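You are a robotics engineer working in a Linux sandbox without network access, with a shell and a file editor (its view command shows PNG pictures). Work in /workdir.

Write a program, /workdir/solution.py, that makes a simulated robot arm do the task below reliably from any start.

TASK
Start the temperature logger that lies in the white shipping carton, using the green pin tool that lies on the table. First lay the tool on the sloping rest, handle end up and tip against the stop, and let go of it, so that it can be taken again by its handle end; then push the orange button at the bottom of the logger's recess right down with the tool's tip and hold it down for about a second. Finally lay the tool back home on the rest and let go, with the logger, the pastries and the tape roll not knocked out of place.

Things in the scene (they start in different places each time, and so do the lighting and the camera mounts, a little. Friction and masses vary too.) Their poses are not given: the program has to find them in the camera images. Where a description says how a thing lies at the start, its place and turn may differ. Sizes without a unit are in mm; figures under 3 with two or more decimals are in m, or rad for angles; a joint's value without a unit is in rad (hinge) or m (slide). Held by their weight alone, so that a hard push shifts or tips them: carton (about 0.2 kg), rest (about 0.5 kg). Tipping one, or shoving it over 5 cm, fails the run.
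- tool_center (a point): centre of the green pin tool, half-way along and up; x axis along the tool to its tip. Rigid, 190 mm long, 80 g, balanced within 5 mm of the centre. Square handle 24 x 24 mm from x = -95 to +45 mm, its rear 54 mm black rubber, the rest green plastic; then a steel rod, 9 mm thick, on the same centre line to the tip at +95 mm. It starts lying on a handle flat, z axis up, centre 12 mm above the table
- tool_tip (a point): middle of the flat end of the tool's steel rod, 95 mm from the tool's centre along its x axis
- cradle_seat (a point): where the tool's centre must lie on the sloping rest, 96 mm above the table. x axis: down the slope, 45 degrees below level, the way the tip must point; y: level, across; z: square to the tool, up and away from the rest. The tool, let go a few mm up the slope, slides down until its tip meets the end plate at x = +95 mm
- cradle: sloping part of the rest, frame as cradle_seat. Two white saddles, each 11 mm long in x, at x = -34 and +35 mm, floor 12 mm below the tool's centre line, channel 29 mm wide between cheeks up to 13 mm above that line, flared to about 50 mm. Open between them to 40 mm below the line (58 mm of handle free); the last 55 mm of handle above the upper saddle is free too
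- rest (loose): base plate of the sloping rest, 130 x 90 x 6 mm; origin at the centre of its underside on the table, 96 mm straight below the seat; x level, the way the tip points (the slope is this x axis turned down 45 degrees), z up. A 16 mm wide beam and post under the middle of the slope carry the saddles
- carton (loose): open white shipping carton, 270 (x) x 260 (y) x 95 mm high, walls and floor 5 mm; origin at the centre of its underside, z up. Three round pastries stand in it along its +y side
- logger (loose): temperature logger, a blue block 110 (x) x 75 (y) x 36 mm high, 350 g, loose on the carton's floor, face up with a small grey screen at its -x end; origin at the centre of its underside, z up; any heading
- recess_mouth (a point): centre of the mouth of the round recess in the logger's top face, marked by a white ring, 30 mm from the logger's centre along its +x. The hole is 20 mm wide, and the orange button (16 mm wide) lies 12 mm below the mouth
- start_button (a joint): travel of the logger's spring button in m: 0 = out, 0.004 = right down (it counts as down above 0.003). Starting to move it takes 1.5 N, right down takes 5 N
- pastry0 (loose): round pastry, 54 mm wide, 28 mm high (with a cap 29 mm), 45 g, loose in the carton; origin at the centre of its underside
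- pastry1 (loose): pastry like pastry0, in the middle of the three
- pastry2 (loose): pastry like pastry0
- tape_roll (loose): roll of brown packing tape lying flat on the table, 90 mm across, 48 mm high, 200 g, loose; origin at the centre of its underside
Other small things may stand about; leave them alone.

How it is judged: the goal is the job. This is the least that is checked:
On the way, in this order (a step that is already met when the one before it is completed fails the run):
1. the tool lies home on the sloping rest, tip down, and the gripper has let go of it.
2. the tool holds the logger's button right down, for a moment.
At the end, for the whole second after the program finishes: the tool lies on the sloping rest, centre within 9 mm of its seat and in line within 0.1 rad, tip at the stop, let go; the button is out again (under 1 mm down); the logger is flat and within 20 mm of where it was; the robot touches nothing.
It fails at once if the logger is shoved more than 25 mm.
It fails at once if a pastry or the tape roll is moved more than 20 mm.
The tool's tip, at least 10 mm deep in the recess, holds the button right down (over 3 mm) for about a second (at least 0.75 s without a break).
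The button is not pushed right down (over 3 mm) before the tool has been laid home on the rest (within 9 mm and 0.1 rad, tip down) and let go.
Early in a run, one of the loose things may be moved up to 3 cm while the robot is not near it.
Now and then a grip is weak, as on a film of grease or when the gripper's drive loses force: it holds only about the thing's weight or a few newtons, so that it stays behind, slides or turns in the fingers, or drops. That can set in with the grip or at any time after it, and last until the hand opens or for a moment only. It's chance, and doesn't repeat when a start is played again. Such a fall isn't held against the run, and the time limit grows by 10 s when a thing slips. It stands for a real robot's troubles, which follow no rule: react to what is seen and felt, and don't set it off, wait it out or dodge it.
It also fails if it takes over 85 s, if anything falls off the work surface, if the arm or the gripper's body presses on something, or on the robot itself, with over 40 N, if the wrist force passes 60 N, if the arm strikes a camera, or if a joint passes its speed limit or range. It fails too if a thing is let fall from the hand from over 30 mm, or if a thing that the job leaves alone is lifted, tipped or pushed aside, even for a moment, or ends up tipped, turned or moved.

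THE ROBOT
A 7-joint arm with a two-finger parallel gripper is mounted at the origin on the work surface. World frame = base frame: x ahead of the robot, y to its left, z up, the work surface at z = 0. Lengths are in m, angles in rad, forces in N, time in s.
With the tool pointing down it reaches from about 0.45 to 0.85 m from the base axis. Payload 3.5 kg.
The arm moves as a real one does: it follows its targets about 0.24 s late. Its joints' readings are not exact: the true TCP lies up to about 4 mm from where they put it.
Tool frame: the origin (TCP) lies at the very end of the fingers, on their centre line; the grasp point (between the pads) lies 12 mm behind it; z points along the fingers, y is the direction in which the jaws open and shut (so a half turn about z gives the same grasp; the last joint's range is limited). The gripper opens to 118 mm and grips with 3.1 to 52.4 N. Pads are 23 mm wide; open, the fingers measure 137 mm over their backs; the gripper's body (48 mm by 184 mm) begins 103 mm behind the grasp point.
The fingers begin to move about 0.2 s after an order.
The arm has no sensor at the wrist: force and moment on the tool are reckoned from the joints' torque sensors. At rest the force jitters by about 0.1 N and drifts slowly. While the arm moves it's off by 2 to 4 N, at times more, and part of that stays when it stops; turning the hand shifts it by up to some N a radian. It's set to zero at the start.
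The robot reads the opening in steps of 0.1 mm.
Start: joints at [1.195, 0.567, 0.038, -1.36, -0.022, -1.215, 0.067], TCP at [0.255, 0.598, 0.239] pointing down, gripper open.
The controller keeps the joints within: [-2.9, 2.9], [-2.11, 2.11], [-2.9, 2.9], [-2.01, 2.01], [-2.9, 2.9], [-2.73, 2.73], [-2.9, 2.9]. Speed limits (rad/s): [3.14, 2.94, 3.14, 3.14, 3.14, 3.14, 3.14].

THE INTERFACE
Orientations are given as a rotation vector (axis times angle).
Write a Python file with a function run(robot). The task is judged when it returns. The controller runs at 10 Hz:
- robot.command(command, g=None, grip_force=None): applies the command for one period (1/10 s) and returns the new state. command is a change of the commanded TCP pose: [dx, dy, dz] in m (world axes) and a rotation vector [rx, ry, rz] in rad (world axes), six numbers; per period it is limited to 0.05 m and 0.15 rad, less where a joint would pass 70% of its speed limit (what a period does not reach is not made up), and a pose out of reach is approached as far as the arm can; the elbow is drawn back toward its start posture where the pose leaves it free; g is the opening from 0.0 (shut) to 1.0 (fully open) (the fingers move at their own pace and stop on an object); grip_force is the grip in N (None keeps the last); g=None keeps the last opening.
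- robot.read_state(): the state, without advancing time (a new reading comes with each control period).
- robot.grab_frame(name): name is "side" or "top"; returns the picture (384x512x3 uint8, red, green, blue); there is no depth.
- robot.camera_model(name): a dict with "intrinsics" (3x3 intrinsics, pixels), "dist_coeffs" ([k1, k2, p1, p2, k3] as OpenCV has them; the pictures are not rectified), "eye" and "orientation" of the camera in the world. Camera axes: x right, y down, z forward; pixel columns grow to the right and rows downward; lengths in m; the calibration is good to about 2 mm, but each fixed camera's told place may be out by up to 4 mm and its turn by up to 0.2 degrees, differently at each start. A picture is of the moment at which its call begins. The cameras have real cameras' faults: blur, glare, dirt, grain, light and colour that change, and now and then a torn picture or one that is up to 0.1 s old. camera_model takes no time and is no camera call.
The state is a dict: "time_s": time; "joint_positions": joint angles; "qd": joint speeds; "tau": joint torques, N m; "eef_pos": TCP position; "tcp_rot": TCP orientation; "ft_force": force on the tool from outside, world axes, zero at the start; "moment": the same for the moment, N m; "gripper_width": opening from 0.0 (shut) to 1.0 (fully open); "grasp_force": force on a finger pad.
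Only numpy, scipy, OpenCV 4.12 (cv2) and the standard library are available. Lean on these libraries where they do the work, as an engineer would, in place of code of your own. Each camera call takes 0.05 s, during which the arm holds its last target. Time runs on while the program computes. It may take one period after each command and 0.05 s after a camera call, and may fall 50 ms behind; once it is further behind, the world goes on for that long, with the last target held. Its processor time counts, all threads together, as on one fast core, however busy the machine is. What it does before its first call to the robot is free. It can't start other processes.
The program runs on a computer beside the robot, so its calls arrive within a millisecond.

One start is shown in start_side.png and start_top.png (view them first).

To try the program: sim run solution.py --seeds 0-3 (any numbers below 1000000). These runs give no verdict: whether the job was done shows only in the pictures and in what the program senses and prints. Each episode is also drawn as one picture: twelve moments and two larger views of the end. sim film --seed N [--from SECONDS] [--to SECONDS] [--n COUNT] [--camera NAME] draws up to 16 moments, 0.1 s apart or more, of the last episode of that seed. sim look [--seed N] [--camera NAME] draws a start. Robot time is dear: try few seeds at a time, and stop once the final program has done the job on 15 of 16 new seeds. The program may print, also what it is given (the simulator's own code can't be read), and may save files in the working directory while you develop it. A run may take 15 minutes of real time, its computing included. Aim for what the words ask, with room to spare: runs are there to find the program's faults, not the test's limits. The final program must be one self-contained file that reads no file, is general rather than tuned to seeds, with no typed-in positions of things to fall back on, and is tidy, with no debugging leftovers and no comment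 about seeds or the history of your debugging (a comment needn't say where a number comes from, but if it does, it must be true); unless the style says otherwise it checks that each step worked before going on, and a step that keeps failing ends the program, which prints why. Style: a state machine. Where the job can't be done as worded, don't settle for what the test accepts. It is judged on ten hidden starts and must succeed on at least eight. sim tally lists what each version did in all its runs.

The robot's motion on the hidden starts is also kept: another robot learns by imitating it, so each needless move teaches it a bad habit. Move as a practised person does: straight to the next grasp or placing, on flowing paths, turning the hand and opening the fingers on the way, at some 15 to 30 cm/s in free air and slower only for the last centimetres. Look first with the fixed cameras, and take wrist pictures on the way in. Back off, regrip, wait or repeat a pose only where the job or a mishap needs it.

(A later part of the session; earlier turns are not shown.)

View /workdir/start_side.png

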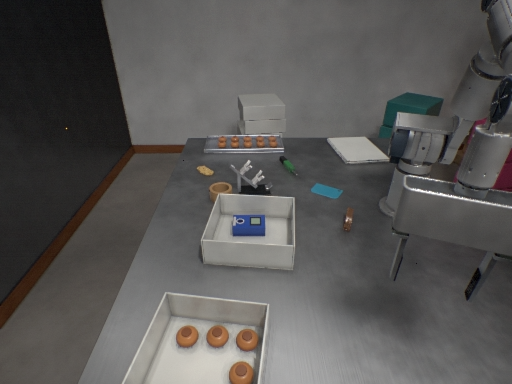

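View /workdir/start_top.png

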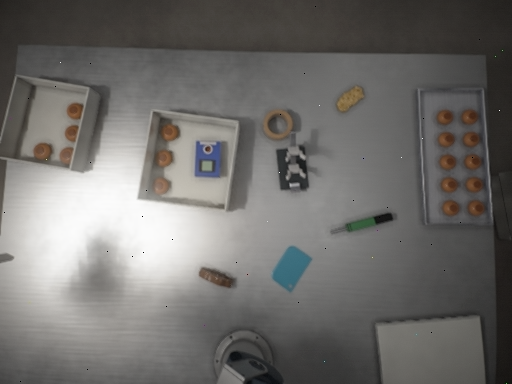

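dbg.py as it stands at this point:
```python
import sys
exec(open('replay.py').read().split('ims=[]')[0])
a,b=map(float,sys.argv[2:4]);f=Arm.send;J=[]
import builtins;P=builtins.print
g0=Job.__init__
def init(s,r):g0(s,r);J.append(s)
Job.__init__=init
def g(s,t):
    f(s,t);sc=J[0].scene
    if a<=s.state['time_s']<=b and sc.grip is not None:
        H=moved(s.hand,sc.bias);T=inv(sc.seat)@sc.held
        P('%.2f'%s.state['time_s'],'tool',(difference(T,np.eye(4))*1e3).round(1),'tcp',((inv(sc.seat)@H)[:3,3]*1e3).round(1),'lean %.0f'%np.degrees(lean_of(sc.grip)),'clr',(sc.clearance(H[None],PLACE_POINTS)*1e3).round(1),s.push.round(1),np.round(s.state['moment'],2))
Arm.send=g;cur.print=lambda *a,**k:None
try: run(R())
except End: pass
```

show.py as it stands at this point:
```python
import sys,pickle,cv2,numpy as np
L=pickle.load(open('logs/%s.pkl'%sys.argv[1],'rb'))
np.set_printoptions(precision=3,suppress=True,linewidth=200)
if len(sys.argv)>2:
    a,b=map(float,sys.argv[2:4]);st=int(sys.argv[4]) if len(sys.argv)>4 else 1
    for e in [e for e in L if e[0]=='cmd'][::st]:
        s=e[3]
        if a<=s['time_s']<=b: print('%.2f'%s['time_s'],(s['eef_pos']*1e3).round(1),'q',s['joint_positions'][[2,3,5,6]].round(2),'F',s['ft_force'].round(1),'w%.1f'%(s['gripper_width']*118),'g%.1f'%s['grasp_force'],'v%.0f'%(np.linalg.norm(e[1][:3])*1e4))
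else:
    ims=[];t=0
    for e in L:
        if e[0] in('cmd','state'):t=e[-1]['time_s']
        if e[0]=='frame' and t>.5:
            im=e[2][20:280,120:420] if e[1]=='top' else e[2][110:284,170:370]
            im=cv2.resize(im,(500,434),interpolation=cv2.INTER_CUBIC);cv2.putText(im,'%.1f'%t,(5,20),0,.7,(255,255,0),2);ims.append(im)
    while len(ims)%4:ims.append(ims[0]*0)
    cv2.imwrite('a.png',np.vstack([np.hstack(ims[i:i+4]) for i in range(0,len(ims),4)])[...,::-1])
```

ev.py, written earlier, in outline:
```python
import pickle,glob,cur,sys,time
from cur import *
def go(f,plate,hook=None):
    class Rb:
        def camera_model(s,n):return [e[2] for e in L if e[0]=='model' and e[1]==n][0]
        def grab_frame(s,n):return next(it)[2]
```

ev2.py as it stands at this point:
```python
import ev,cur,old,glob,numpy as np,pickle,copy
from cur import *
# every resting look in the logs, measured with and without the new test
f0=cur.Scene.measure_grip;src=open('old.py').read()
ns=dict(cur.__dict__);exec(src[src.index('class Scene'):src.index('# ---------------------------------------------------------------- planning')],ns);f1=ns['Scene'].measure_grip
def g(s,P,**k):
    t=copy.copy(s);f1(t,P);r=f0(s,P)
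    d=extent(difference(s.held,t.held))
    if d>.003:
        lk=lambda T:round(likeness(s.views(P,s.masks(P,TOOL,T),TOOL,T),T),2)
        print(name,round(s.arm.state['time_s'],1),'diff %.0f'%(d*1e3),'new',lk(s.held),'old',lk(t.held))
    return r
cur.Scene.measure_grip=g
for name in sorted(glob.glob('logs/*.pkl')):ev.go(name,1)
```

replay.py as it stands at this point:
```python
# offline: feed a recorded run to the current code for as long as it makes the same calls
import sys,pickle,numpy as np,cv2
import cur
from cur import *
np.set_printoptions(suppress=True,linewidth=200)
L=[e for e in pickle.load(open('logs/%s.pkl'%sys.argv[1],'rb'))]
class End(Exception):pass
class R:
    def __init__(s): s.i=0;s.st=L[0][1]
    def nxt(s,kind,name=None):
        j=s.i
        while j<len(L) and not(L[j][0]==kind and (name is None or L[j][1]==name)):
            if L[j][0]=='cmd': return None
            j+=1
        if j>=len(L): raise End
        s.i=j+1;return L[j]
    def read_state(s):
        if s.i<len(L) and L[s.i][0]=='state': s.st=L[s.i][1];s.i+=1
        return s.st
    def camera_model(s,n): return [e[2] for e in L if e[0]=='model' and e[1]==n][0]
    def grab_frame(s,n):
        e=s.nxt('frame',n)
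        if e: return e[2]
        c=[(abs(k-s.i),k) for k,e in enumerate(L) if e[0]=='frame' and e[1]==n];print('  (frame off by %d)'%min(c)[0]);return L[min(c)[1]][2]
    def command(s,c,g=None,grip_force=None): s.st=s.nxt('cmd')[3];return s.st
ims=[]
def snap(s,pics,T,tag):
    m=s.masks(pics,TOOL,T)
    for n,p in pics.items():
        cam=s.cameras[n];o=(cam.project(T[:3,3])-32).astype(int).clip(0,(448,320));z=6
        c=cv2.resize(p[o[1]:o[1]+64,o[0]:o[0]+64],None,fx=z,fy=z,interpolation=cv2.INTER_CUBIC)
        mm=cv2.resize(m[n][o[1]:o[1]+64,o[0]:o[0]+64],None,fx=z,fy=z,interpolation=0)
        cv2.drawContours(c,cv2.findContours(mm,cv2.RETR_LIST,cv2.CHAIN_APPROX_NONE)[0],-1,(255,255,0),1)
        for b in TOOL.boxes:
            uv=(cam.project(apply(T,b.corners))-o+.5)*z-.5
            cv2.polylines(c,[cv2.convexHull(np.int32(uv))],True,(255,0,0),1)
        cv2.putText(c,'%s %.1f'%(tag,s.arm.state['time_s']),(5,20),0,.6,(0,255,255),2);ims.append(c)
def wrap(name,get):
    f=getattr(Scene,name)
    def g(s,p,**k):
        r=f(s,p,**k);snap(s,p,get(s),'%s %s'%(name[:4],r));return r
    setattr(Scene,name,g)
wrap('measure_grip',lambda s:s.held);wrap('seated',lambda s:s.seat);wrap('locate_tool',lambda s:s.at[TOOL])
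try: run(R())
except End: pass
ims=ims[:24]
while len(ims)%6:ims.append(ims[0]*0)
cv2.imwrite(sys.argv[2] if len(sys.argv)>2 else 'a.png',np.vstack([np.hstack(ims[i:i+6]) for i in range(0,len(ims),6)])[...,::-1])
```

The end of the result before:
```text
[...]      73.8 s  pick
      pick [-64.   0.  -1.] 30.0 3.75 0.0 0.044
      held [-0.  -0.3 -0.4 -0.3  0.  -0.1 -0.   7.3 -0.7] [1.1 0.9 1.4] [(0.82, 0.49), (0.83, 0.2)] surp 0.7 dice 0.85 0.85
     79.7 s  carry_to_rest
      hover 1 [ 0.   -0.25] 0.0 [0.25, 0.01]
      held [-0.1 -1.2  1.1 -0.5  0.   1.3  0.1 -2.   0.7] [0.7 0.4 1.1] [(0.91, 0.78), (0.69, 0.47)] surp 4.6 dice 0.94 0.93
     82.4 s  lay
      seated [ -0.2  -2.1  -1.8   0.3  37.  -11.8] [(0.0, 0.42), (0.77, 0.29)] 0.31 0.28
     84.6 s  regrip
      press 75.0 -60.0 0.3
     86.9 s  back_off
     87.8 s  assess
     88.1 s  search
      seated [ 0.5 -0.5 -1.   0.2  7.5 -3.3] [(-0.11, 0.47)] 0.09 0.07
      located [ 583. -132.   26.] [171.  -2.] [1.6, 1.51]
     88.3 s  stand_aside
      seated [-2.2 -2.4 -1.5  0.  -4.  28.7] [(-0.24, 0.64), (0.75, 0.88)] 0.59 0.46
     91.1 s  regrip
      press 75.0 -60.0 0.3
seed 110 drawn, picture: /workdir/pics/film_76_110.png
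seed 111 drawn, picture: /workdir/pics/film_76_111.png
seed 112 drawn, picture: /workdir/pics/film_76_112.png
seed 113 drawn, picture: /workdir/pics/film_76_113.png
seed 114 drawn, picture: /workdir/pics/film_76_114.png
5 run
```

```bash
cd /workdir; export OPENBLAS_NUM_THREADS=1; sed -i 's/def g(s,p,\*\*k):/def g(s,p,*a,**k):/; s/f(s,p,\*\*k)/f(s,p,*a,**k)/' replay.py; cat z2.py; python replay.py 90193 a.png | grep -E "track|patch|s  " | head -40; python dbg.py 90193 13 14.2; python show.py 90193 13.3 16.2; python -c "
import cv2;a=cv2.imread('a.png');cv2.imwrite('a.png',a[:1152])"; sim film --seed 114 --from 12.8 --to 15.8 --n 16 --camera side
```

View /workdir/a.png

```text
from har import *
import sys
sc,_=scene_at(sys.argv[1],0);print(sc.times);ims=[]
for a in sys.argv[2:]:
    n={'s':'side','t':'top'}[a[0]];p=sc.when(float(a[1:]))[n];cam=sc.cameras[n];sc.masks({},REST,sc.at[REST])
    o=(cam.project(apply(sc.at[REST],(0,0,.1)))-28).astype(int);z=9
    c=cv2.resize(p[o[1]:o[1]+56,o[0]:o[0]+56],None,fx=z,fy=z,interpolation=cv2.INTER_CUBIC);c=(255*(c/255)**.7).astype('uint8')
    cv2.putText(c,a,(5,20),0,.7,(0,255,255),2);ims.append(c)
while len(ims)%4:ims.append(ims[0]*0)
cv2.imwrite('a.png',np.vstack([np.hstack(ims[i:i+4]) for i in range(0,len(ims),4)])[...,::-1])
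  0.0 s  survey
  0.2 s  pick
  track T ['top'] 0.94 0.94 528.0 [0. 0.]
  patch top 1.0 0.93 [  0. -29.]
  track R ['top'] [  1.8 -29.8] 0.0 True
  track T ['top'] 0.93 0.93 513.0 [0. 0.]
  patch side 0.94 0.84 [-2. -6.]
  patch top 1.0 0.93 [-1.  1.]
  track R ['side', 'top'] [-0.1  0. ] -0.001 False
  6.7 s  carry_to_rest
  patch side 1.0 0.31 [-47.  12.]
 10.8 s  carry_to_rest
  patch side 1.0 0.31 [-47.  12.]
 12.0 s  lay
  patch side 0.87 0.3 [ 6. 21.]
 14.1 s  regrip
  patch side 1.0 1.0 [ 0. -0.]
  patch top 1.0 1.0 [ 0. -0.]
  track L ['side', 'top'] [0.1 0.1] 0.002 False
 15.9 s  back_off
 16.9 s  assess
 17.1 s  search
 17.4 s  stand_aside
  patch side 0.82 0.53 [10. -6.]
  track R ['side'] [15.3 -8.3] -0.013 True
  patch side 1.0 1.0 [-0. -0.]
  patch top 1.0 1.0 [-0. -0.]
 20.1 s  pick
  patch side 0.61 0.38 [-1. 29.]
 25.2 s  carry_to_rest
 25.2 s  set_down
 25.8 s  back_off
 25.9 s  assess
  patch side 0.88 0.56 [-5.  2.]
  track R ['side'] [-3.   4.9] 0.007 True
 26.5 s  search
 27.2 s  stand_aside
  patch side 0.66 0.35 [-2. 24.]
  patch side 1.0 1.0 [-0. -0.]
  patch top 1.0 1.0 [-0. -0.]
13.03 tool [  -6.3   -0.9   22.7 -300.3    0.7   -0.7] tcp [-69.3  -1.3  21.1] lean 46 clr [20.] [-1.3 -1.3  4.3] [ 0.41 -0.01  0.14]
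13.13 tool [  -2.3    0.6   19.7 -300.9   -5.3   -1.3] tcp [-65.3   0.2  17.8] lean 46 clr [18.1] [-2.3 -0.9  3.7] [0.46 0.21 0.13]
13.23 tool [  -2.3    2.6   15.7 -300.8   -5.1   -1.2] tcp [-65.3   2.1  13.8] lean 46 clr [17.9] [-4.1  0.9  2.5] [ 0.01  0.06 -0.02]
13.33 tool [  -3.5    4.1   12.4 -300.1   -2.6   -0.9] tcp [-66.5   3.6  10.6] lean 46 clr [19.1] [-3.7 -1.   2.3] [0.31 0.07 0.16]
13.43 tool [  -4.2    4.1   10.2 -299.9   -1.2   -1.1] tcp [-67.2   3.6   8.5] lean 46 clr [19.8] [-4.8 -0.4  1.9] [ 0.25 -0.1   0.1 ]
13.53 tool [  -4.9    3.2    8.3 -300.    -0.    -0.6] tcp [-67.8   2.7   6.8] lean 46 clr [20.] [-4.3 -0.3  1.5] [ 0.27 -0.09  0.1 ]
13.33 [ 594.6 -147.6  153.1] q [ 0.2  -1.53 -1.09 -0.33] F [-3.7 -1.   2.3] w23.7 g38.0 v26
13.43 [ 596.5 -148.   152.1] q [ 0.2  -1.53 -1.09 -0.33] F [-4.8 -0.4  1.9] w23.7 g38.0 v21
13.53 [ 598.4 -147.4  151.3] q [ 0.2  -1.52 -1.09 -0.33] F [-4.3 -0.3  1.5] w23.7 g38.0 v1
13.68 [ 600.1 -146.3  150.3] q [ 0.19 -1.52 -1.08 -0.33] F [-2.7 -0.   0.1] w24.0 g12.0 v0
13.78 [ 600.9 -146.7  150.1] q [ 0.19 -1.52 -1.08 -0.34] F [-2.5 -0.7 -0.5] w24.0 g11.9 v0
13.88 [ 601.2 -146.7  150.2] q [ 0.19 -1.52 -1.08 -0.34] F [-1.8 -1.4 -1. ] w38.3 g0.0 v0
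13.98 [ 601.4 -146.8  150.2] q [ 0.18 -1.52 -1.08 -0.34] F [-1.6 -1.1 -1.1] w53.4 g0.0 v0
14.25 [ 601.7 -146.7  150.1] q [ 0.18 -1.51 -1.08 -0.34] F [-1.6 -1.7 -1.3] w56.0 g0.0 v3
14.35 [ 602.3 -146.6  150.2] q [ 0.18 -1.51 -1.09 -0.34] F [-2.3 -2.4 -2. ] w56.0 g0.0 v9
14.45 [ 601.8 -145.3  150.3] q [ 0.17 -1.5  -1.1  -0.32] F [-2.4 -3.4 -2.1] w56.0 g0.0 v15
14.55 [ 601.5 -145.6  149.6] q [ 0.16 -1.47 -1.14 -0.29] F [-3.2 -2.6 -1.3] w56.0 g0.0 v17
14.65 [ 601.4 -145.2  148.1] q [ 0.15 -1.43 -1.2  -0.25] F [-1.5 -0.6  0.1] w56.0 g0.0 v17
14.75 [ 601.4 -144.6  146.2] q [ 0.14 -1.38 -1.27 -0.2 ] F [-3.3 -2.8 -2.4] w56.0 g0.0 v16
14.85 [ 601.3 -144.1  144.1] q [ 0.14 -1.32 -1.34 -0.14] F [-1.6 -1.  -0.4] w56.0 g0.0 v16
14.95 [ 601.2 -143.7  142.2] q [ 0.13 -1.25 -1.43 -0.09] F [-2.1 -1.8  0. ] w56.0 g0.0 v14
15.05 [ 601.1 -143.3  140.3] q [ 0.13 -1.19 -1.51 -0.04] F [-2.1 -3.   0.7] w56.0 g0.0 v9
15.15 [ 601.  -142.9  138.3] q [ 0.13 -1.13 -1.58 -0.  ] F [-2.5 -3.2 -0.6] w56.0 g0.0 v4
15.25 [ 600.7 -142.6  136.7] q [ 0.13 -1.08 -1.64  0.03] F [-2.4 -4.4 -1.6] w56.0 g0.0 v1
15.35 [ 600.4 -142.6  136.1] q [ 0.13 -1.06 -1.67  0.04] F [-2.8 -2.5 -0.6] w56.0 g0.0 v0
15.55 [ 599.7 -144.3  138.3] q [ 0.13 -1.04 -1.7   0.06] F [-1.7 -2.4 -2.1] w41.7 g0.0 v0
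15.65 [ 599.5 -144.8  139. ] q [ 0.13 -1.03 -1.7   0.06] F [-1.8 -2.  -2.9] w19.5 g0.0 v0
15.75 [ 599.3 -145.1  139. ] q [ 0.13 -1.03 -1.7   0.06] F [-2.2 -2.3 -3.1] w2.9 g0.0 v0
15.85 [ 599.2 -145.3  138.9] q [ 0.13 -1.03 -1.71  0.06] F [-2.  -2.2 -3.1] w0.4 g0.0 v0
15.95 [ 599.1 -145.4  138.7] q [ 0.13 -1.03 -1.71  0.06] F [-1.9 -2.  -2.9] w0.4 g0.0 v0
16.05 [ 599.  -145.5  138.7] q [ 0.13 -1.03 -1.71  0.06] F [-1.6 -2.3 -2.3] w0.4 g0.0 v0
16.15 [ 599.  -145.6  138.7] q [ 0.13 -1.03 -1.71  0.06] F [-1.5 -2.  -2.3] w0.4 g0.0 v0
picture: /workdir/pics/part_5_114.png
```

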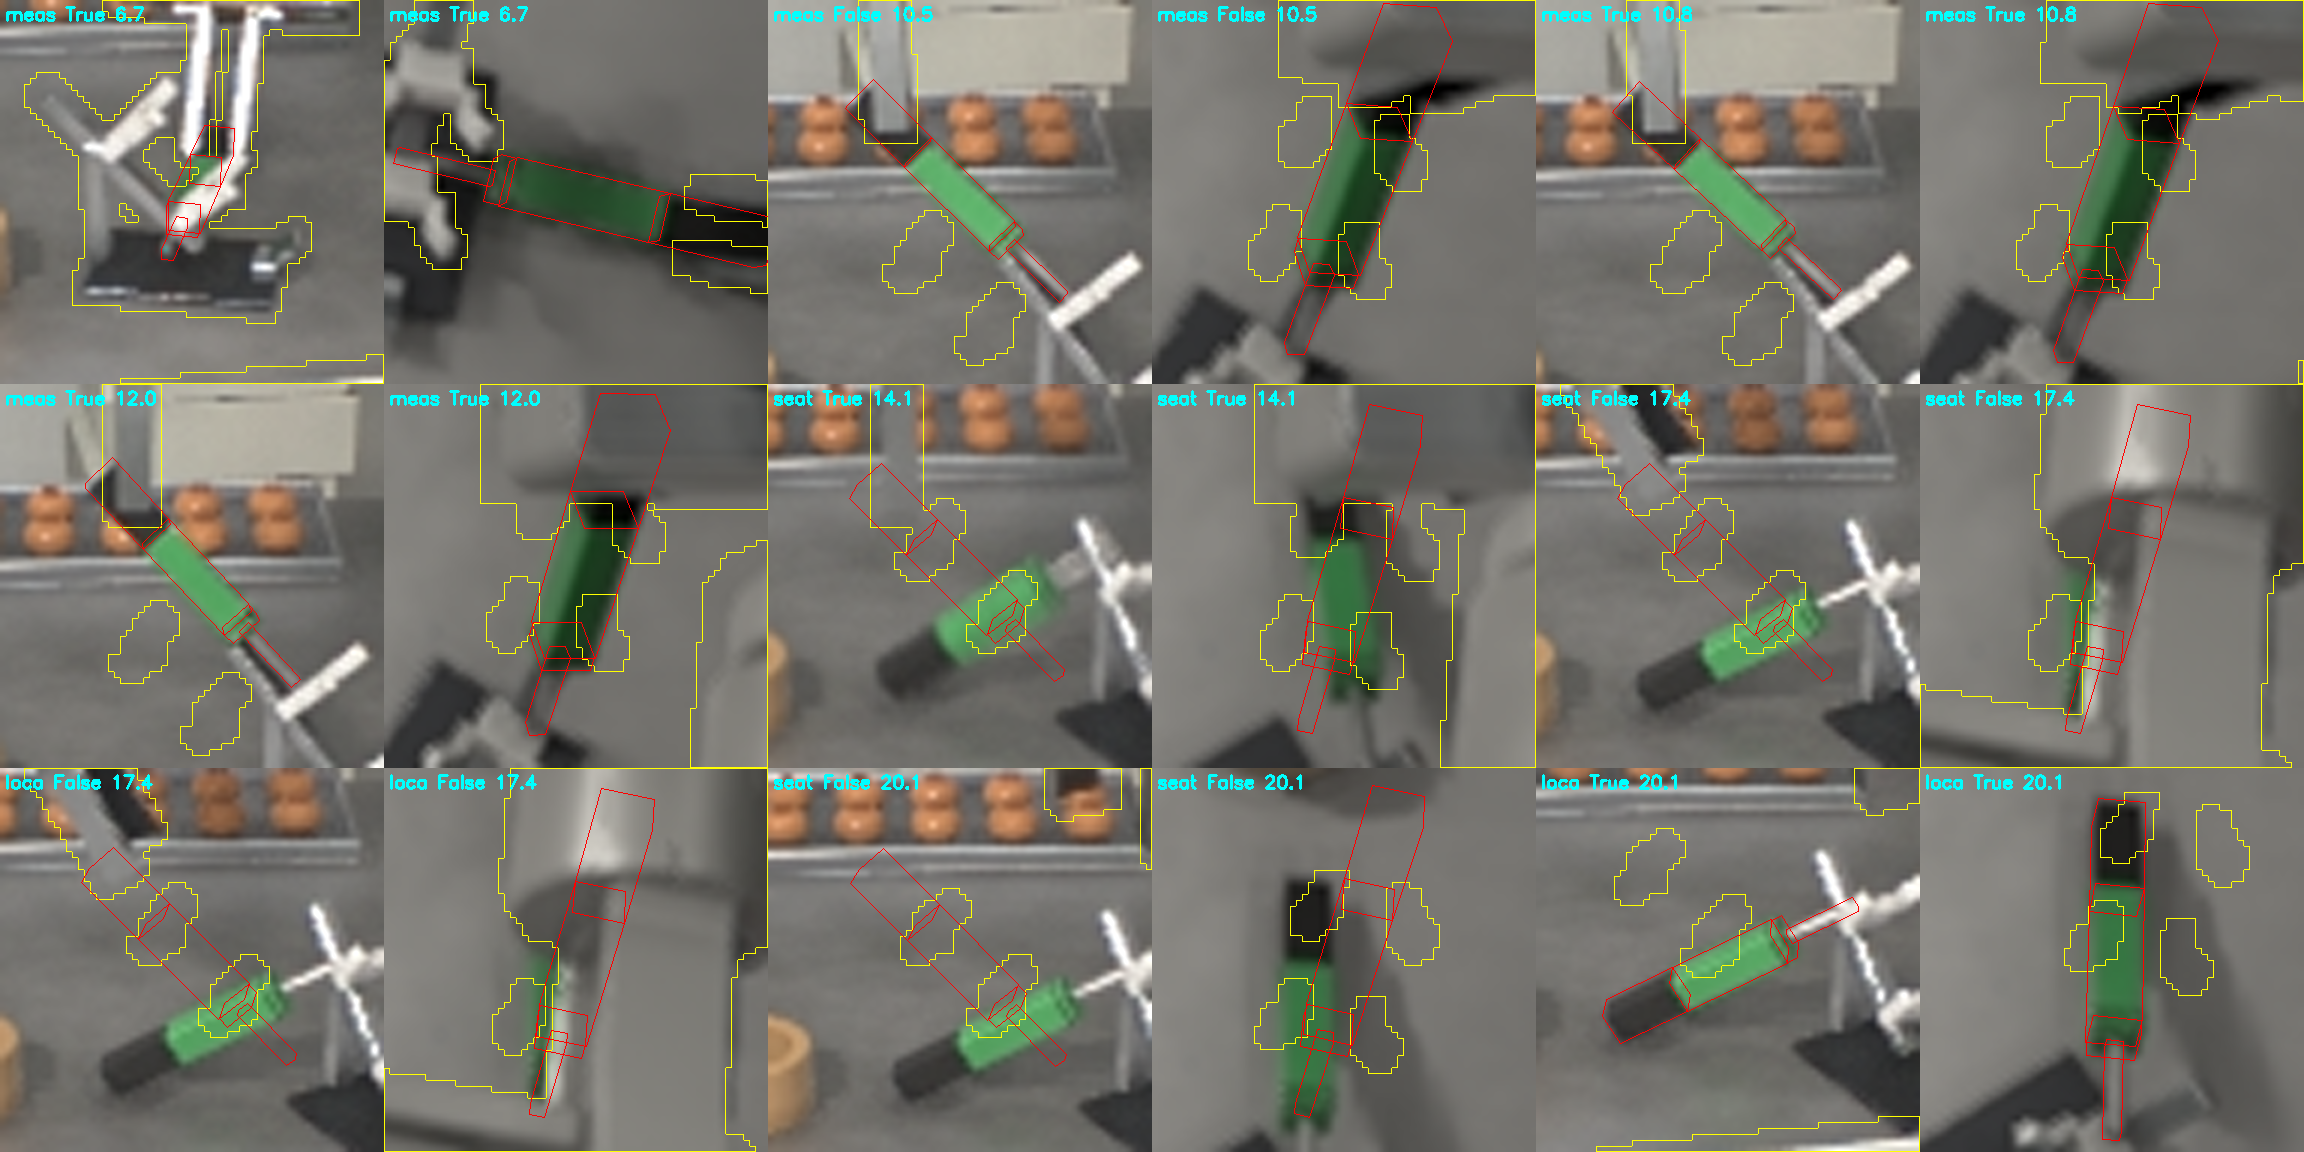

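```bash
cd /workdir; export OPENBLAS_NUM_THREADS=1; python dbg.py 62423 10.2 11.7; python show.py 62423 10.8 12.2;  python dbg.py 62423 36.8 39; python show.py 62423 37.2 39; python replay.py 62423 a.png | grep -E "track|patch|s  " | head -20; python -c "
import cv2;a=cv2.imread('a.png');cv2.imwrite('b.png',a[:768])"; python z2.py 62423 s0 s9.1 s11 s11.6 s12.8 s15.3 t0 t15.3 s35.6 s37.6 t9.1 t35.6
```

View /workdir/b.png

View /workdir/a.png

```text
10.24 tool [ -12.4   -3.7   33.4 -319.5    2.4  -21.7] tcp [ 3.9 -5.9 27.8] lean 35 clr [17.5] [-4.4 -1.8 -0.6] [ 0.02 -0.35 -0.57]
10.34 tool [  -8.7   -3.5   28.5 -310.     1.5  -10.3] tcp [ 7.6 -5.4 22.8] lean 35 clr [13.7] [-3.7 -2.  -0. ] [ 0.09 -0.17 -0.44]
10.44 tool [  -6.6   -2.1   24.6 -304.9    0.9   -4.9] tcp [ 9.6 -3.9 18.9] lean 35 clr [10.7] [-3.7 -1.7  1.3] [-0.07 -0.32 -0.44]
10.54 tool [  -3.2   -0.7   21.3 -302.8   -3.2   -3.7] tcp [13.1 -2.4 15.7] lean 35 clr [6.8] [-5.3 -0.7 -0.1] [-0.11 -0.42 -0.49]
10.64 tool [  -1.9    0.4   17.4 -302.3   -5.2   -3.1] tcp [14.4 -1.3 11.8] lean 35 clr [5.6] [-5.  -2.3 -0. ] [ 0.17 -0.4  -0.59]
10.74 tool [  -3.4    1.8   13.4 -301.3   -2.9   -2. ] tcp [12.9  0.   7.8] lean 35 clr [7.1] [-5.5 -2.  -1.7] [ 0.38 -0.39 -0.67]
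10.84 tool [  -4.4    2.5   11.  -301.3   -1.4   -0.8] tcp [11.9  0.7  5.3] lean 35 clr [8.2] [-5.  -2.2  1.1] [ 0.48 -0.28 -0.61]
10.94 tool [  -5.1    3.1    9.2 -300.4    0.3   -0.3] tcp [11.1  1.4  3.5] lean 35 clr [8.9] [-5.1 -2.   1.6] [ 0.46 -0.34 -0.62]
10.84 [578.9  23.1  91. ] q [ 0.1  -1.81 -0.7  -0.67] F [-5.  -2.2  1.1] w23.8 g39.4 v30
10.94 [580.8  22.7  90.2] q [ 0.1  -1.81 -0.7  -0.67] F [-5.1 -2.   1.6] w23.8 g39.6 v8
11.09 [582.4  22.4  89. ] q [ 0.1  -1.81 -0.7  -0.67] F [-6.2 -1.4  2.7] w24.0 g13.9 v0
11.19 [582.9  22.4  88.7] q [ 0.1  -1.8  -0.7  -0.67] F [-6.3 -0.6  3.9] w24.0 g14.1 v0
11.29 [583.   22.8  88.5] q [ 0.1  -1.8  -0.7  -0.67] F [-6.   0.6  3. ] w38.3 g1.6 v0
11.39 [583.3  23.5  88.7] q [ 0.1  -1.8  -0.7  -0.67] F [-6.9  1.5 11.6] w60.4 g6.0 v0
11.49 [585.8  24.1  90. ] q [ 0.1  -1.8  -0.7  -0.67] F [-8.9  3.4 35.4] w81.8 g18.4 v0
11.59 [586.7  24.3  90.5] q [ 0.1  -1.8  -0.7  -0.67] F [-10.1   4.8  38.2] w87.1 g20.0 v0
11.84 [586.7  24.5  90.5] q [ 0.1  -1.8  -0.7  -0.67] F [-10.8   2.   40.2] w87.8 g20.2 v14
11.94 [587.4  24.5  90.7] q [ 0.1  -1.8  -0.7  -0.67] F [-10.5   0.1  24.7] w87.8 g15.0 v44
12.04 [587.5  24.5  90.8] q [ 0.1  -1.8  -0.7  -0.67] F [-9.8 -0.5 24. ] w87.9 g14.7 v0
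12.14 [587.4  24.5  90.8] q [ 0.1  -1.8  -0.7  -0.67] F [-9.2 -0.5 19. ] w87.9 g12.8 v0
36.85 tool [ -10.7   -3.4   28.7 -310.9    2.2  -10.3] tcp [ 7.3 -5.2 23.6] lean 34 clr [14.1] [-3.5 -1.3 -1.2] [ 0.02 -0.35 -0.54]
36.95 tool [  -8.6   -2.2   24.8 -305.2    1.5   -4.8] tcp [ 9.5 -3.8 19.7] lean 34 clr [10.8] [-4.4 -0.4 -2.1] [ 0.05 -0.45 -0.61]
37.05 tool [  -5.    -0.7   21.5 -303.    -2.7   -3.6] tcp [13.1 -2.3 16.5] lean 34 clr [6.8] [-2.6 -1.8 -1.2] [ 0.08 -0.24 -0.46]
37.15 tool [  -3.4    0.8   17.6 -302.    -5.    -3.5] tcp [14.7 -0.8 12.6] lean 34 clr [5.2] [-6.3 -1.1 -0.6] [-0.12 -0.83 -0.84]
37.25 tool [  -4.9    2.2   13.6 -300.8   -2.6   -2.7] tcp [13.2  0.7  8.5] lean 34 clr [6.7] [-4.1 -0.1 -0.7] [-0.19 -0.44 -0.5 ]
37.35 tool [  -5.7    3.    11.3 -301.    -1.8   -2. ] tcp [12.4  1.5  6.2] lean 34 clr [7.6] [-6.1 -0.5  1.4] [ 0.18 -0.39 -0.62]
37.45 tool [  -6.6    3.9    9.5 -299.7    0.3   -1.8] tcp [11.4  2.4  4.4] lean 34 clr [8.5] [-7.5 -0.1  1.3] [ 0.39 -0.49 -0.76]
37.25 [603.3   7.6  91.5] q [ 0.13 -1.75 -0.72 -0.63] F [-4.1 -0.1 -0.7] w23.8 g38.3 v11
37.35 [605.5   7.2  90.4] q [ 0.13 -1.75 -0.72 -0.63] F [-6.1 -0.5  1.4] w23.8 g39.8 v31
37.45 [607.6   6.6  89.7] q [ 0.13 -1.74 -0.72 -0.63] F [-7.5 -0.1  1.3] w23.8 g40.4 v10
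37.60 [609.3   7.1  88.6] q [ 0.13 -1.74 -0.72 -0.63] F [-6.9 -2.4  6. ] w24.0 g15.1 v0
37.70 [610.    7.5  88.4] q [ 0.13 -1.74 -0.72 -0.63] F [-7.3 -2.4  7.2] w24.0 g15.4 v0
37.80 [611.1   8.4  89. ] q [ 0.13 -1.74 -0.72 -0.63] F [-7.   2.8 17.8] w38.2 g7.2 v0
37.90 [613.1   9.   90.2] q [ 0.13 -1.74 -0.72 -0.63] F [-8.9  6.3 40.7] w60.2 g16.4 v0
38.00 [615.4   9.4  91.4] q [ 0.13 -1.73 -0.72 -0.63] F [-10.4   7.2  58.4] w81.7 g23.8 v0
  0.0 s  survey
  0.2 s  pick
  patch top 0.98 0.96 [0. 0.]
  track T ['top'] 0.87 0.87 458.0 [0. 0.]
  track T ['side'] 0.87 0.87 225.0 [0. 0.]
  6.1 s  carry_to_rest
  9.3 s  lay
 11.7 s  regrip
 12.0 s  back_off
 12.5 s  assess
 12.8 s  search
 13.0 s  stand_aside
  patch side 1.0 1.0 [-0.  0.]
  patch top 1.0 1.0 [ 0. -0.]
 15.5 s  pick
 20.4 s  carry_to_rest
 20.4 s  set_down
 24.0 s  back_off
 24.4 s  assess
  patch top 1.0 0.96 [ 27. -15.]
[('t', 0.0), ('t', 0.0), ('t', 0.0), ('s', 0.0), ('t', 3.1), ('s', 4.6), ('s', 5.6), ('t', 5.6), ('s', 6.0), ('t', 6.0), ('s', 6.6), ('s', 7.0), ('s', 7.5), ('s', 7.9), ('s', 9.0), ('t', 9.0), ('s', 9.1), ('t', 9.1), ('s', 10.9), ('s', 11.6), ('t', 11.6), ('s', 12.9), ('t', 12.9), ('s', 15.4), ('t', 15.4), ('s', 20.1), ('t', 20.1), ('s', 20.3), ('t', 20.3), ('s', 24.7), ('t', 24.7), ('s', 24.8), ('t', 24.8), ('s', 30.1), ('t', 30.1), ('s', 31.9), ('t', 31.9), ('s', 32.2), ('t', 32.2), ('s', 32.8), ('s', 33.2), ('s', 33.7), ('s', 34.1), ('s', 35.4), ('t', 35.4), ('s', 35.5), ('t', 35.5), ('s', 37.5)]
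```

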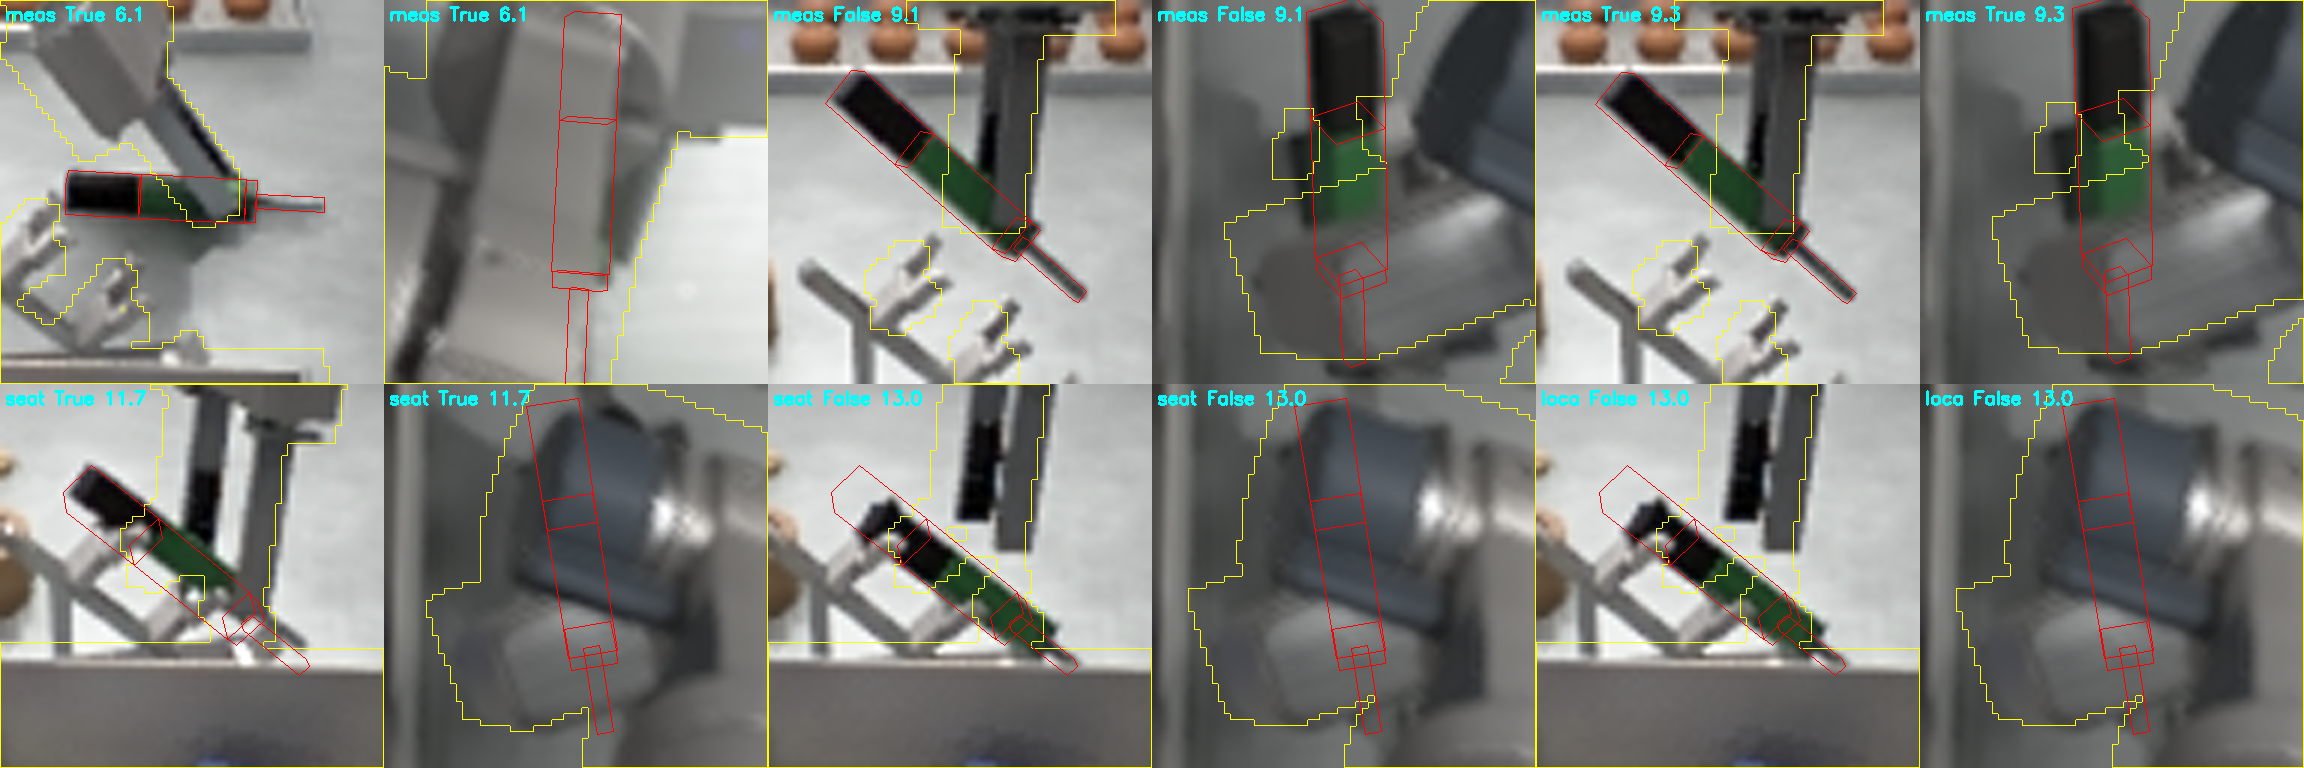

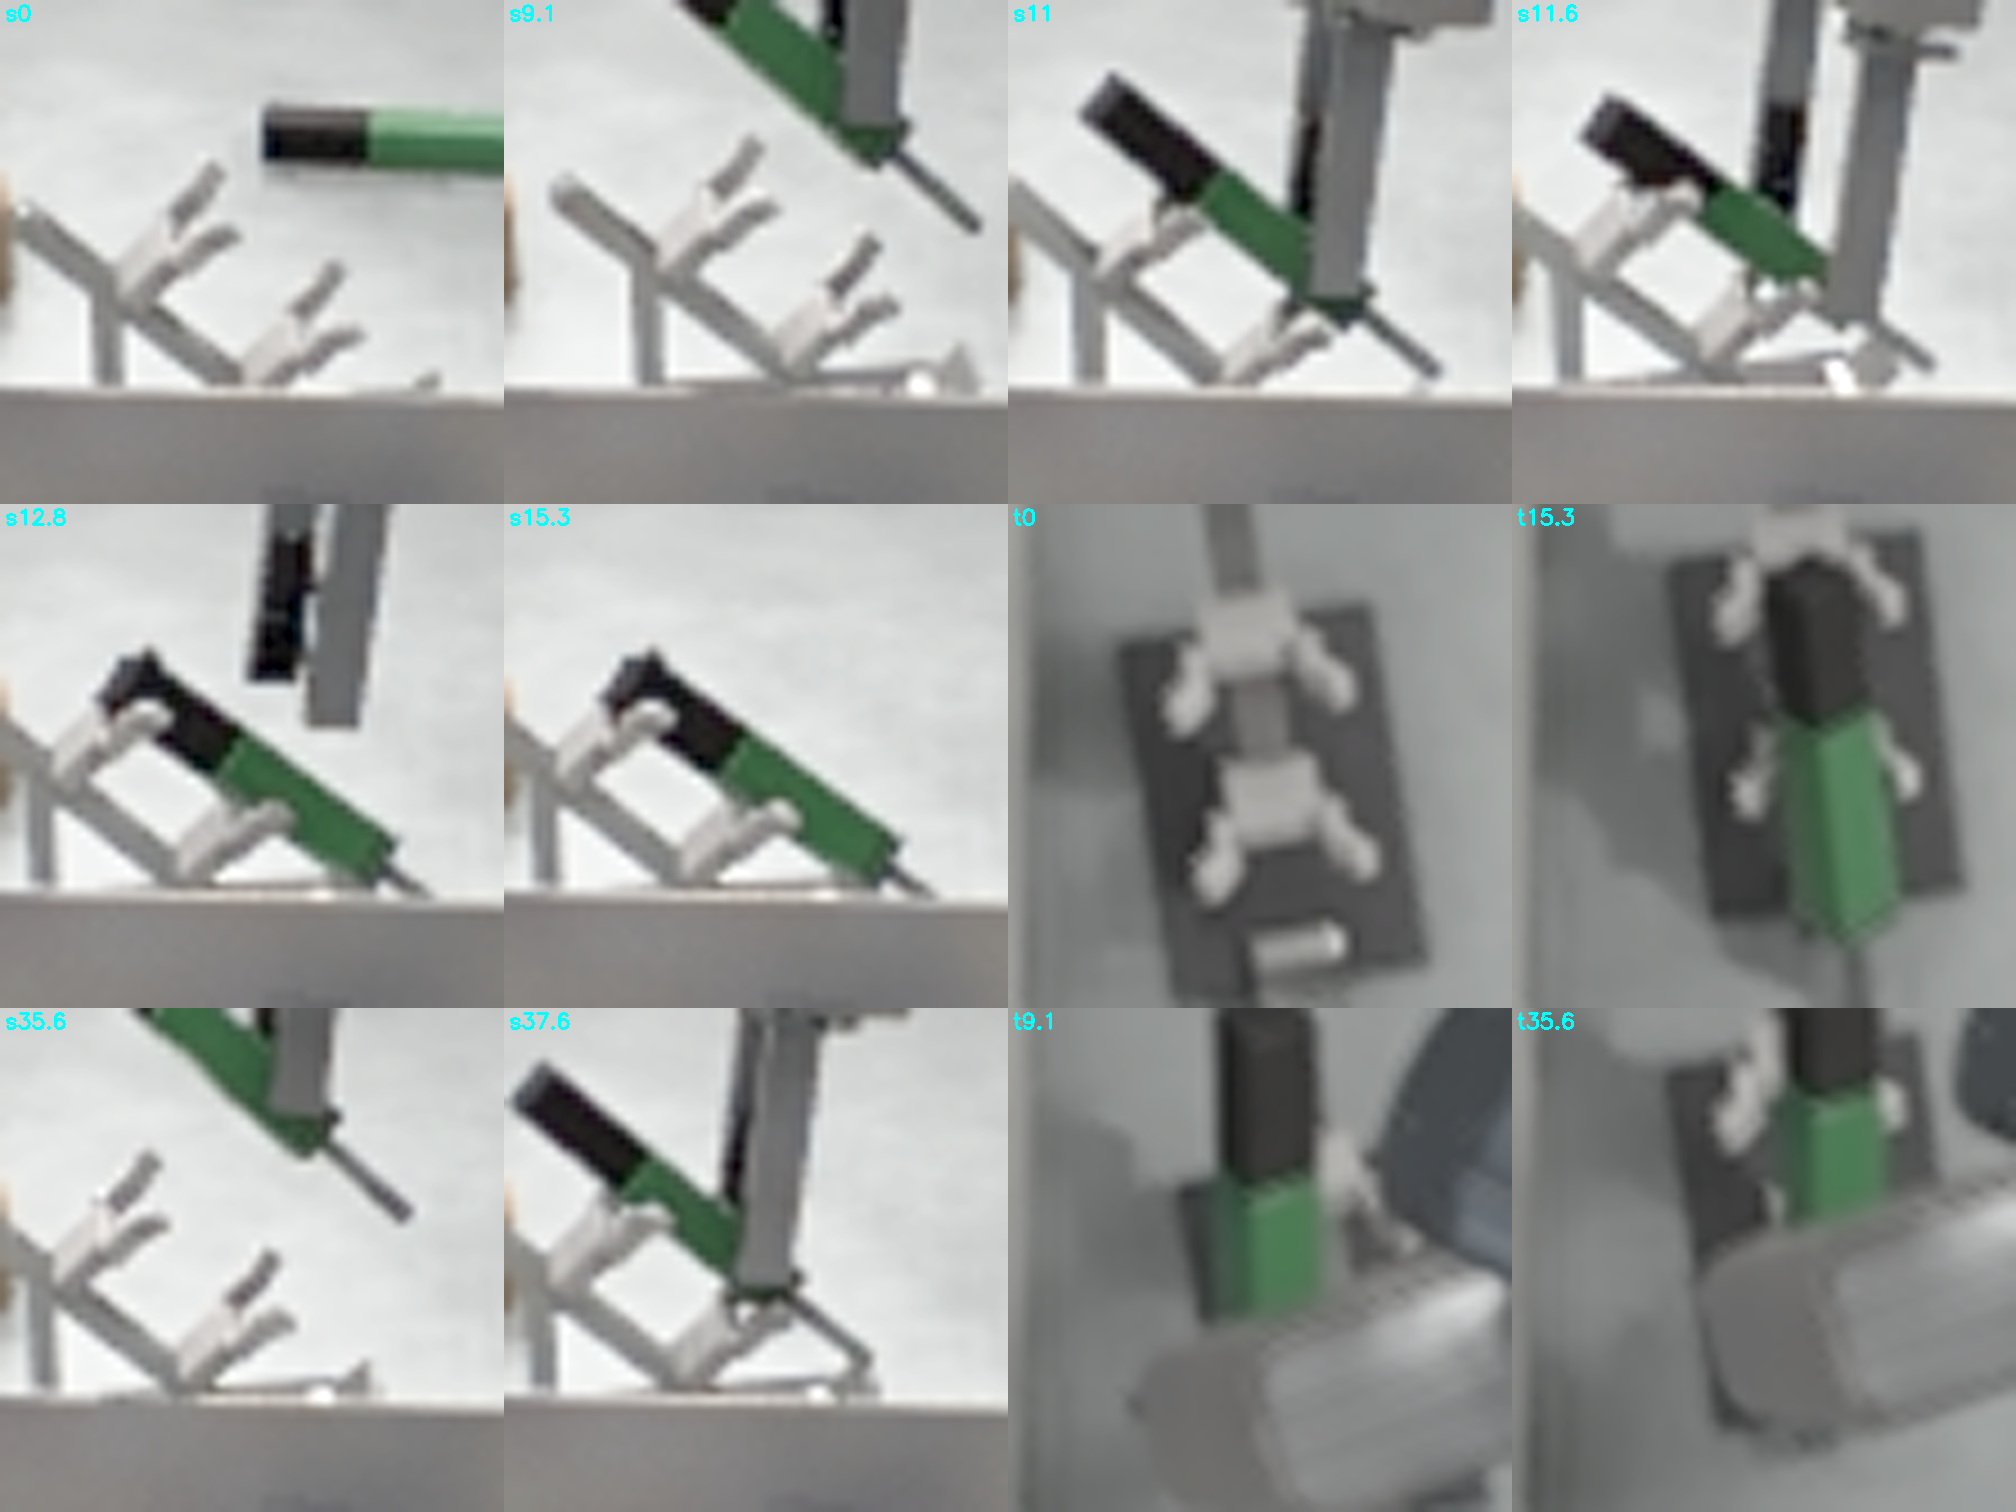

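```bash
cd /workdir; export OPENBLAS_NUM_THREADS=1; cat > ev3.py <<'E'
import ev,cur,glob,numpy as np
from cur import *
r0=cur.Scene.remember
def rem(s,P):
    r0(s,P);s.first={}
    for sh in(REST,LOGGER):
        m=s.masks(P,sh,s.at[sh])
        for n in P:s.first[n,sh]=View(s.cameras[n],P[n],sh,s.at[sh],m[n]).shown(s.at[sh])
cur.Scene.remember=rem
def hook(s,P):
    sh=LOGGER if np.linalg.norm((apply(s.held,TIP)-s.mouth)[:2])<.03 else REST
    if sh in done:return
    done.add(sh);T=s.at[sh];m=s.masks(P,sh,T)
    for n in('side','top'):
        v=View(s.cameras[n],P[n],sh,T,m[n]).shown(T);sc,U=s.patches[n,sh].find(grey_of(P[n]),T,12,m[n])
        o.append('%s%s %.2f/%.2f sc %.2f %s'%('RL'[sh is LOGGER],n[0],v,s.first[n,sh],sc,((U-T)[:2,3]*1e3).round()))
for name in sorted(glob.glob('logs/*.pkl')):
    done=set();o=[];ev.go(name,1,hook);print(name[5:-4],' | '.join(o))
E
python ev3.py
```

```bash
cd /workdir; export OPENBLAS_NUM_THREADS=1; sed -i 's/^from cur import \*/from cur import *\nfrom builtins import print/' ev3.py ev2.py; python ev3.py; python ev2.py
```

```text
11139 Rs 1.00/1.00 sc 0.87 [ 0. -0.] | Rt 0.48/1.00 sc 0.70 [-0.  0.] | Ls 0.99/1.00 sc 0.99 [0. 0.] | Lt 0.65/1.00 sc 0.76 [0. 0.]
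11867 Rs 0.76/0.89 sc 0.88 [1. 5.] | Rt 0.29/1.00 sc 0.44 [-1.  3.] | Ls 0.97/1.00 sc 0.95 [0. 0.] | Lt 0.76/1.00 sc 0.72 [0. 0.]
15106 Rs 1.00/1.00 sc 0.94 [0. 0.] | Rt 0.53/1.00 sc 0.67 [0. 0.] | Ls 0.98/1.00 sc 0.95 [0. 0.] | Lt 0.86/1.00 sc 0.83 [0. 0.]
17206 Rs 0.44/0.55 sc 0.76 [0. 1.] | Rt 0.41/1.00 sc 0.56 [-1. -0.] | Ls 0.92/1.00 sc 0.93 [-0.  0.] | Lt 0.90/1.00 sc 0.89 [-0.  0.]
19204 Rs 0.57/0.58 sc 0.83 [-1. -5.] | Rt 0.39/1.00 sc 0.62 [0. 1.] | Ls 0.90/0.96 sc 0.96 [0. 0.] | Lt 0.77/1.00 sc 0.83 [0. 0.]
21565 Rs 0.70/0.70 sc 0.96 [0. 0.] | Rt 0.12/1.00 sc 0.29 [37. -9.] | Ls 1.00/1.00 sc 0.97 [ 0. -0.] | Lt 0.54/1.00 sc 0.69 [ 0. -0.]
24692 Rs 0.83/0.99 sc 0.93 [0. 0.] | Rt 0.54/1.00 sc 0.61 [0. 0.] | Ls 0.98/1.00 sc 0.98 [0. 0.] | Lt 0.81/1.00 sc 0.79 [0. 0.]
28489 Rs 0.71/0.71 sc 0.67 [-0.  0.] | Rt 0.47/1.00 sc 0.69 [-0.  0.] | Ls 0.92/0.96 sc 0.99 [-0.  0.] | Lt 0.80/1.00 sc 0.83 [-0.  0.]
30495 Rs 1.00/1.00 sc 0.94 [ 0. -2.] | Rt 0.42/1.00 sc 0.67 [ 2. -1.]
4254 Rs 1.00/1.00 sc 0.99 [0. 0.] | Rt 0.36/1.00 sc 0.50 [0. 0.] | Ls 0.98/1.00 sc 0.97 [-0.  0.] | Lt 0.81/1.00 sc 0.84 [-0.  0.]
44492 Rs 0.84/0.84 sc 0.97 [0. 0.] | Rt 0.24/1.00 sc 0.31 [0. 0.] | Ls 0.98/0.99 sc 0.99 [ 0. -0.] | Lt 0.42/1.00 sc 0.73 [ 0. -0.]
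46302 Rs 1.00/1.00 sc 0.76 [ 1. -6.] | Rt 0.34/1.00 sc 0.59 [-1.  0.] | Ls 1.00/1.00 sc 0.99 [-0.  0.] | Lt 0.46/1.00 sc 0.59 [-0.  0.]
47886 Rs 0.58/0.49 sc 0.89 [1. 4.] | Rt 0.37/1.00 sc 0.43 [0. 2.]
55671 Rs 1.00/1.00 sc 0.94 [-1.  0.] | Rt 0.44/1.00 sc 0.52 [-3. -1.] | Ls 0.98/1.00 sc 0.96 [-0. -0.] | Lt 0.87/1.00 sc 0.86 [-0. -0.]
57043 Rs 1.00/1.00 sc 0.93 [-1.  1.] | Rt 0.52/1.00 sc 0.63 [-2. -1.] | Ls 0.99/1.00 sc 0.99 [0. 0.] | Lt 0.83/1.00 sc 0.84 [0. 0.]
5731 Rs 1.00/1.00 sc 0.91 [1. 1.] | Rt 0.59/1.00 sc 0.58 [-1.  1.] | Ls 0.98/1.00 sc 0.95 [-0.  0.] | Lt 0.83/1.00 sc 0.80 [-0.  0.]
62423 Rs 0.34/0.34 sc 0.86 [-14. -21.] | Rt 0.13/1.00 sc 0.39 [18.  9.]
62556 Rs 1.00/1.00 sc 0.93 [-1. -4.] | Rt 0.22/1.00 sc 0.34 [ 2. -0.] | Ls 0.99/1.00 sc 0.99 [-0.  0.] | Lt 0.47/1.00 sc 0.70 [-0.  0.]
65431 Rs 1.00/1.00 sc 0.98 [0. 0.] | Rt 0.07/1.00 sc 0.28 [0. 6.] | Ls 0.88/0.99 sc 0.86 [0. 0.] | Lt 0.88/1.00 sc 0.87 [ 0. -0.]
67933 Rs 0.89/0.89 sc 1.00 [0. 0.] | Rt 0.19/1.00 sc 0.37 [30.  7.] | Ls 0.99/1.00 sc 0.95 [-0.  0.] | Lt 0.45/1.00 sc 0.52 [-0.  0.]
71273 Rs 1.00/1.00 sc 0.87 [-2. -2.] | Rt 0.45/1.00 sc 0.54 [2. 2.] | Ls 0.94/1.00 sc 0.91 [0. 0.] | Lt 0.80/1.00 sc 0.81 [0. 0.]
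72925 
84764 Rs 1.00/1.00 sc 0.91 [0. 0.] | Rt 0.35/1.00 sc 0.51 [ 0. -0.] | Ls 1.00/1.00 sc 0.97 [-0. -0.] | Lt 0.50/1.00 sc 0.53 [-0. -0.]
85244 Rs 0.65/0.66 sc 0.90 [ 0. -1.] | Rt 0.34/1.00 sc 0.39 [ 0. -1.] | Ls 0.99/1.00 sc 0.99 [-0.  0.] | Lt 0.55/1.00 sc 0.55 [-0.  0.]
86834 Rs 1.00/1.00 sc 0.90 [ 0. -2.] | Rt 0.49/1.00 sc 0.57 [2. 1.] | Ls 0.99/1.00 sc 1.00 [ 0. -0.] | Lt 0.78/1.00 sc 0.86 [ 0. -0.]
88097 Rs 1.00/1.00 sc 0.95 [-1. -1.] | Rt 0.00/1.00 sc 0.32 [24. 35.] | Ls 0.92/1.00 sc 0.96 [0. 0.] | Lt 0.84/1.00 sc 0.88 [ 0. -0.]
90193 Rs 1.00/1.00 sc 0.29 [-47.   3.] | Rt 0.48/1.00 sc 0.14 [-22.  18.]
9348 Rs 0.87/0.95 sc 0.81 [ 0. -1.] | Rt 0.24/1.00 sc 0.39 [ 3. -0.] | Ls 1.00/1.00 sc 0.99 [0. 0.] | Lt 0.43/1.00 sc 0.55 [3. 0.]
95719 Rs 0.75/0.75 sc 0.98 [-0.  0.] | Rt 0.22/1.00 sc 0.29 [0. 3.] | Ls 0.97/1.00 sc 0.95 [ 1. -1.] | Lt 0.84/1.00 sc 0.83 [ 1. -1.]
96346 Rs 0.61/0.72 sc 0.91 [ 1. -1.] | Rt 0.35/1.00 sc 0.55 [-1. -1.] | Ls 0.98/1.00 sc 0.94 [-0.  0.] | Lt 0.79/1.00 sc 0.83 [-0.  0.]
logs/57043.pkl 9.8 diff 6 new 0.7 old 0.69
logs/57043.pkl 10.0 diff 29 new 0.72 old 0.0
```

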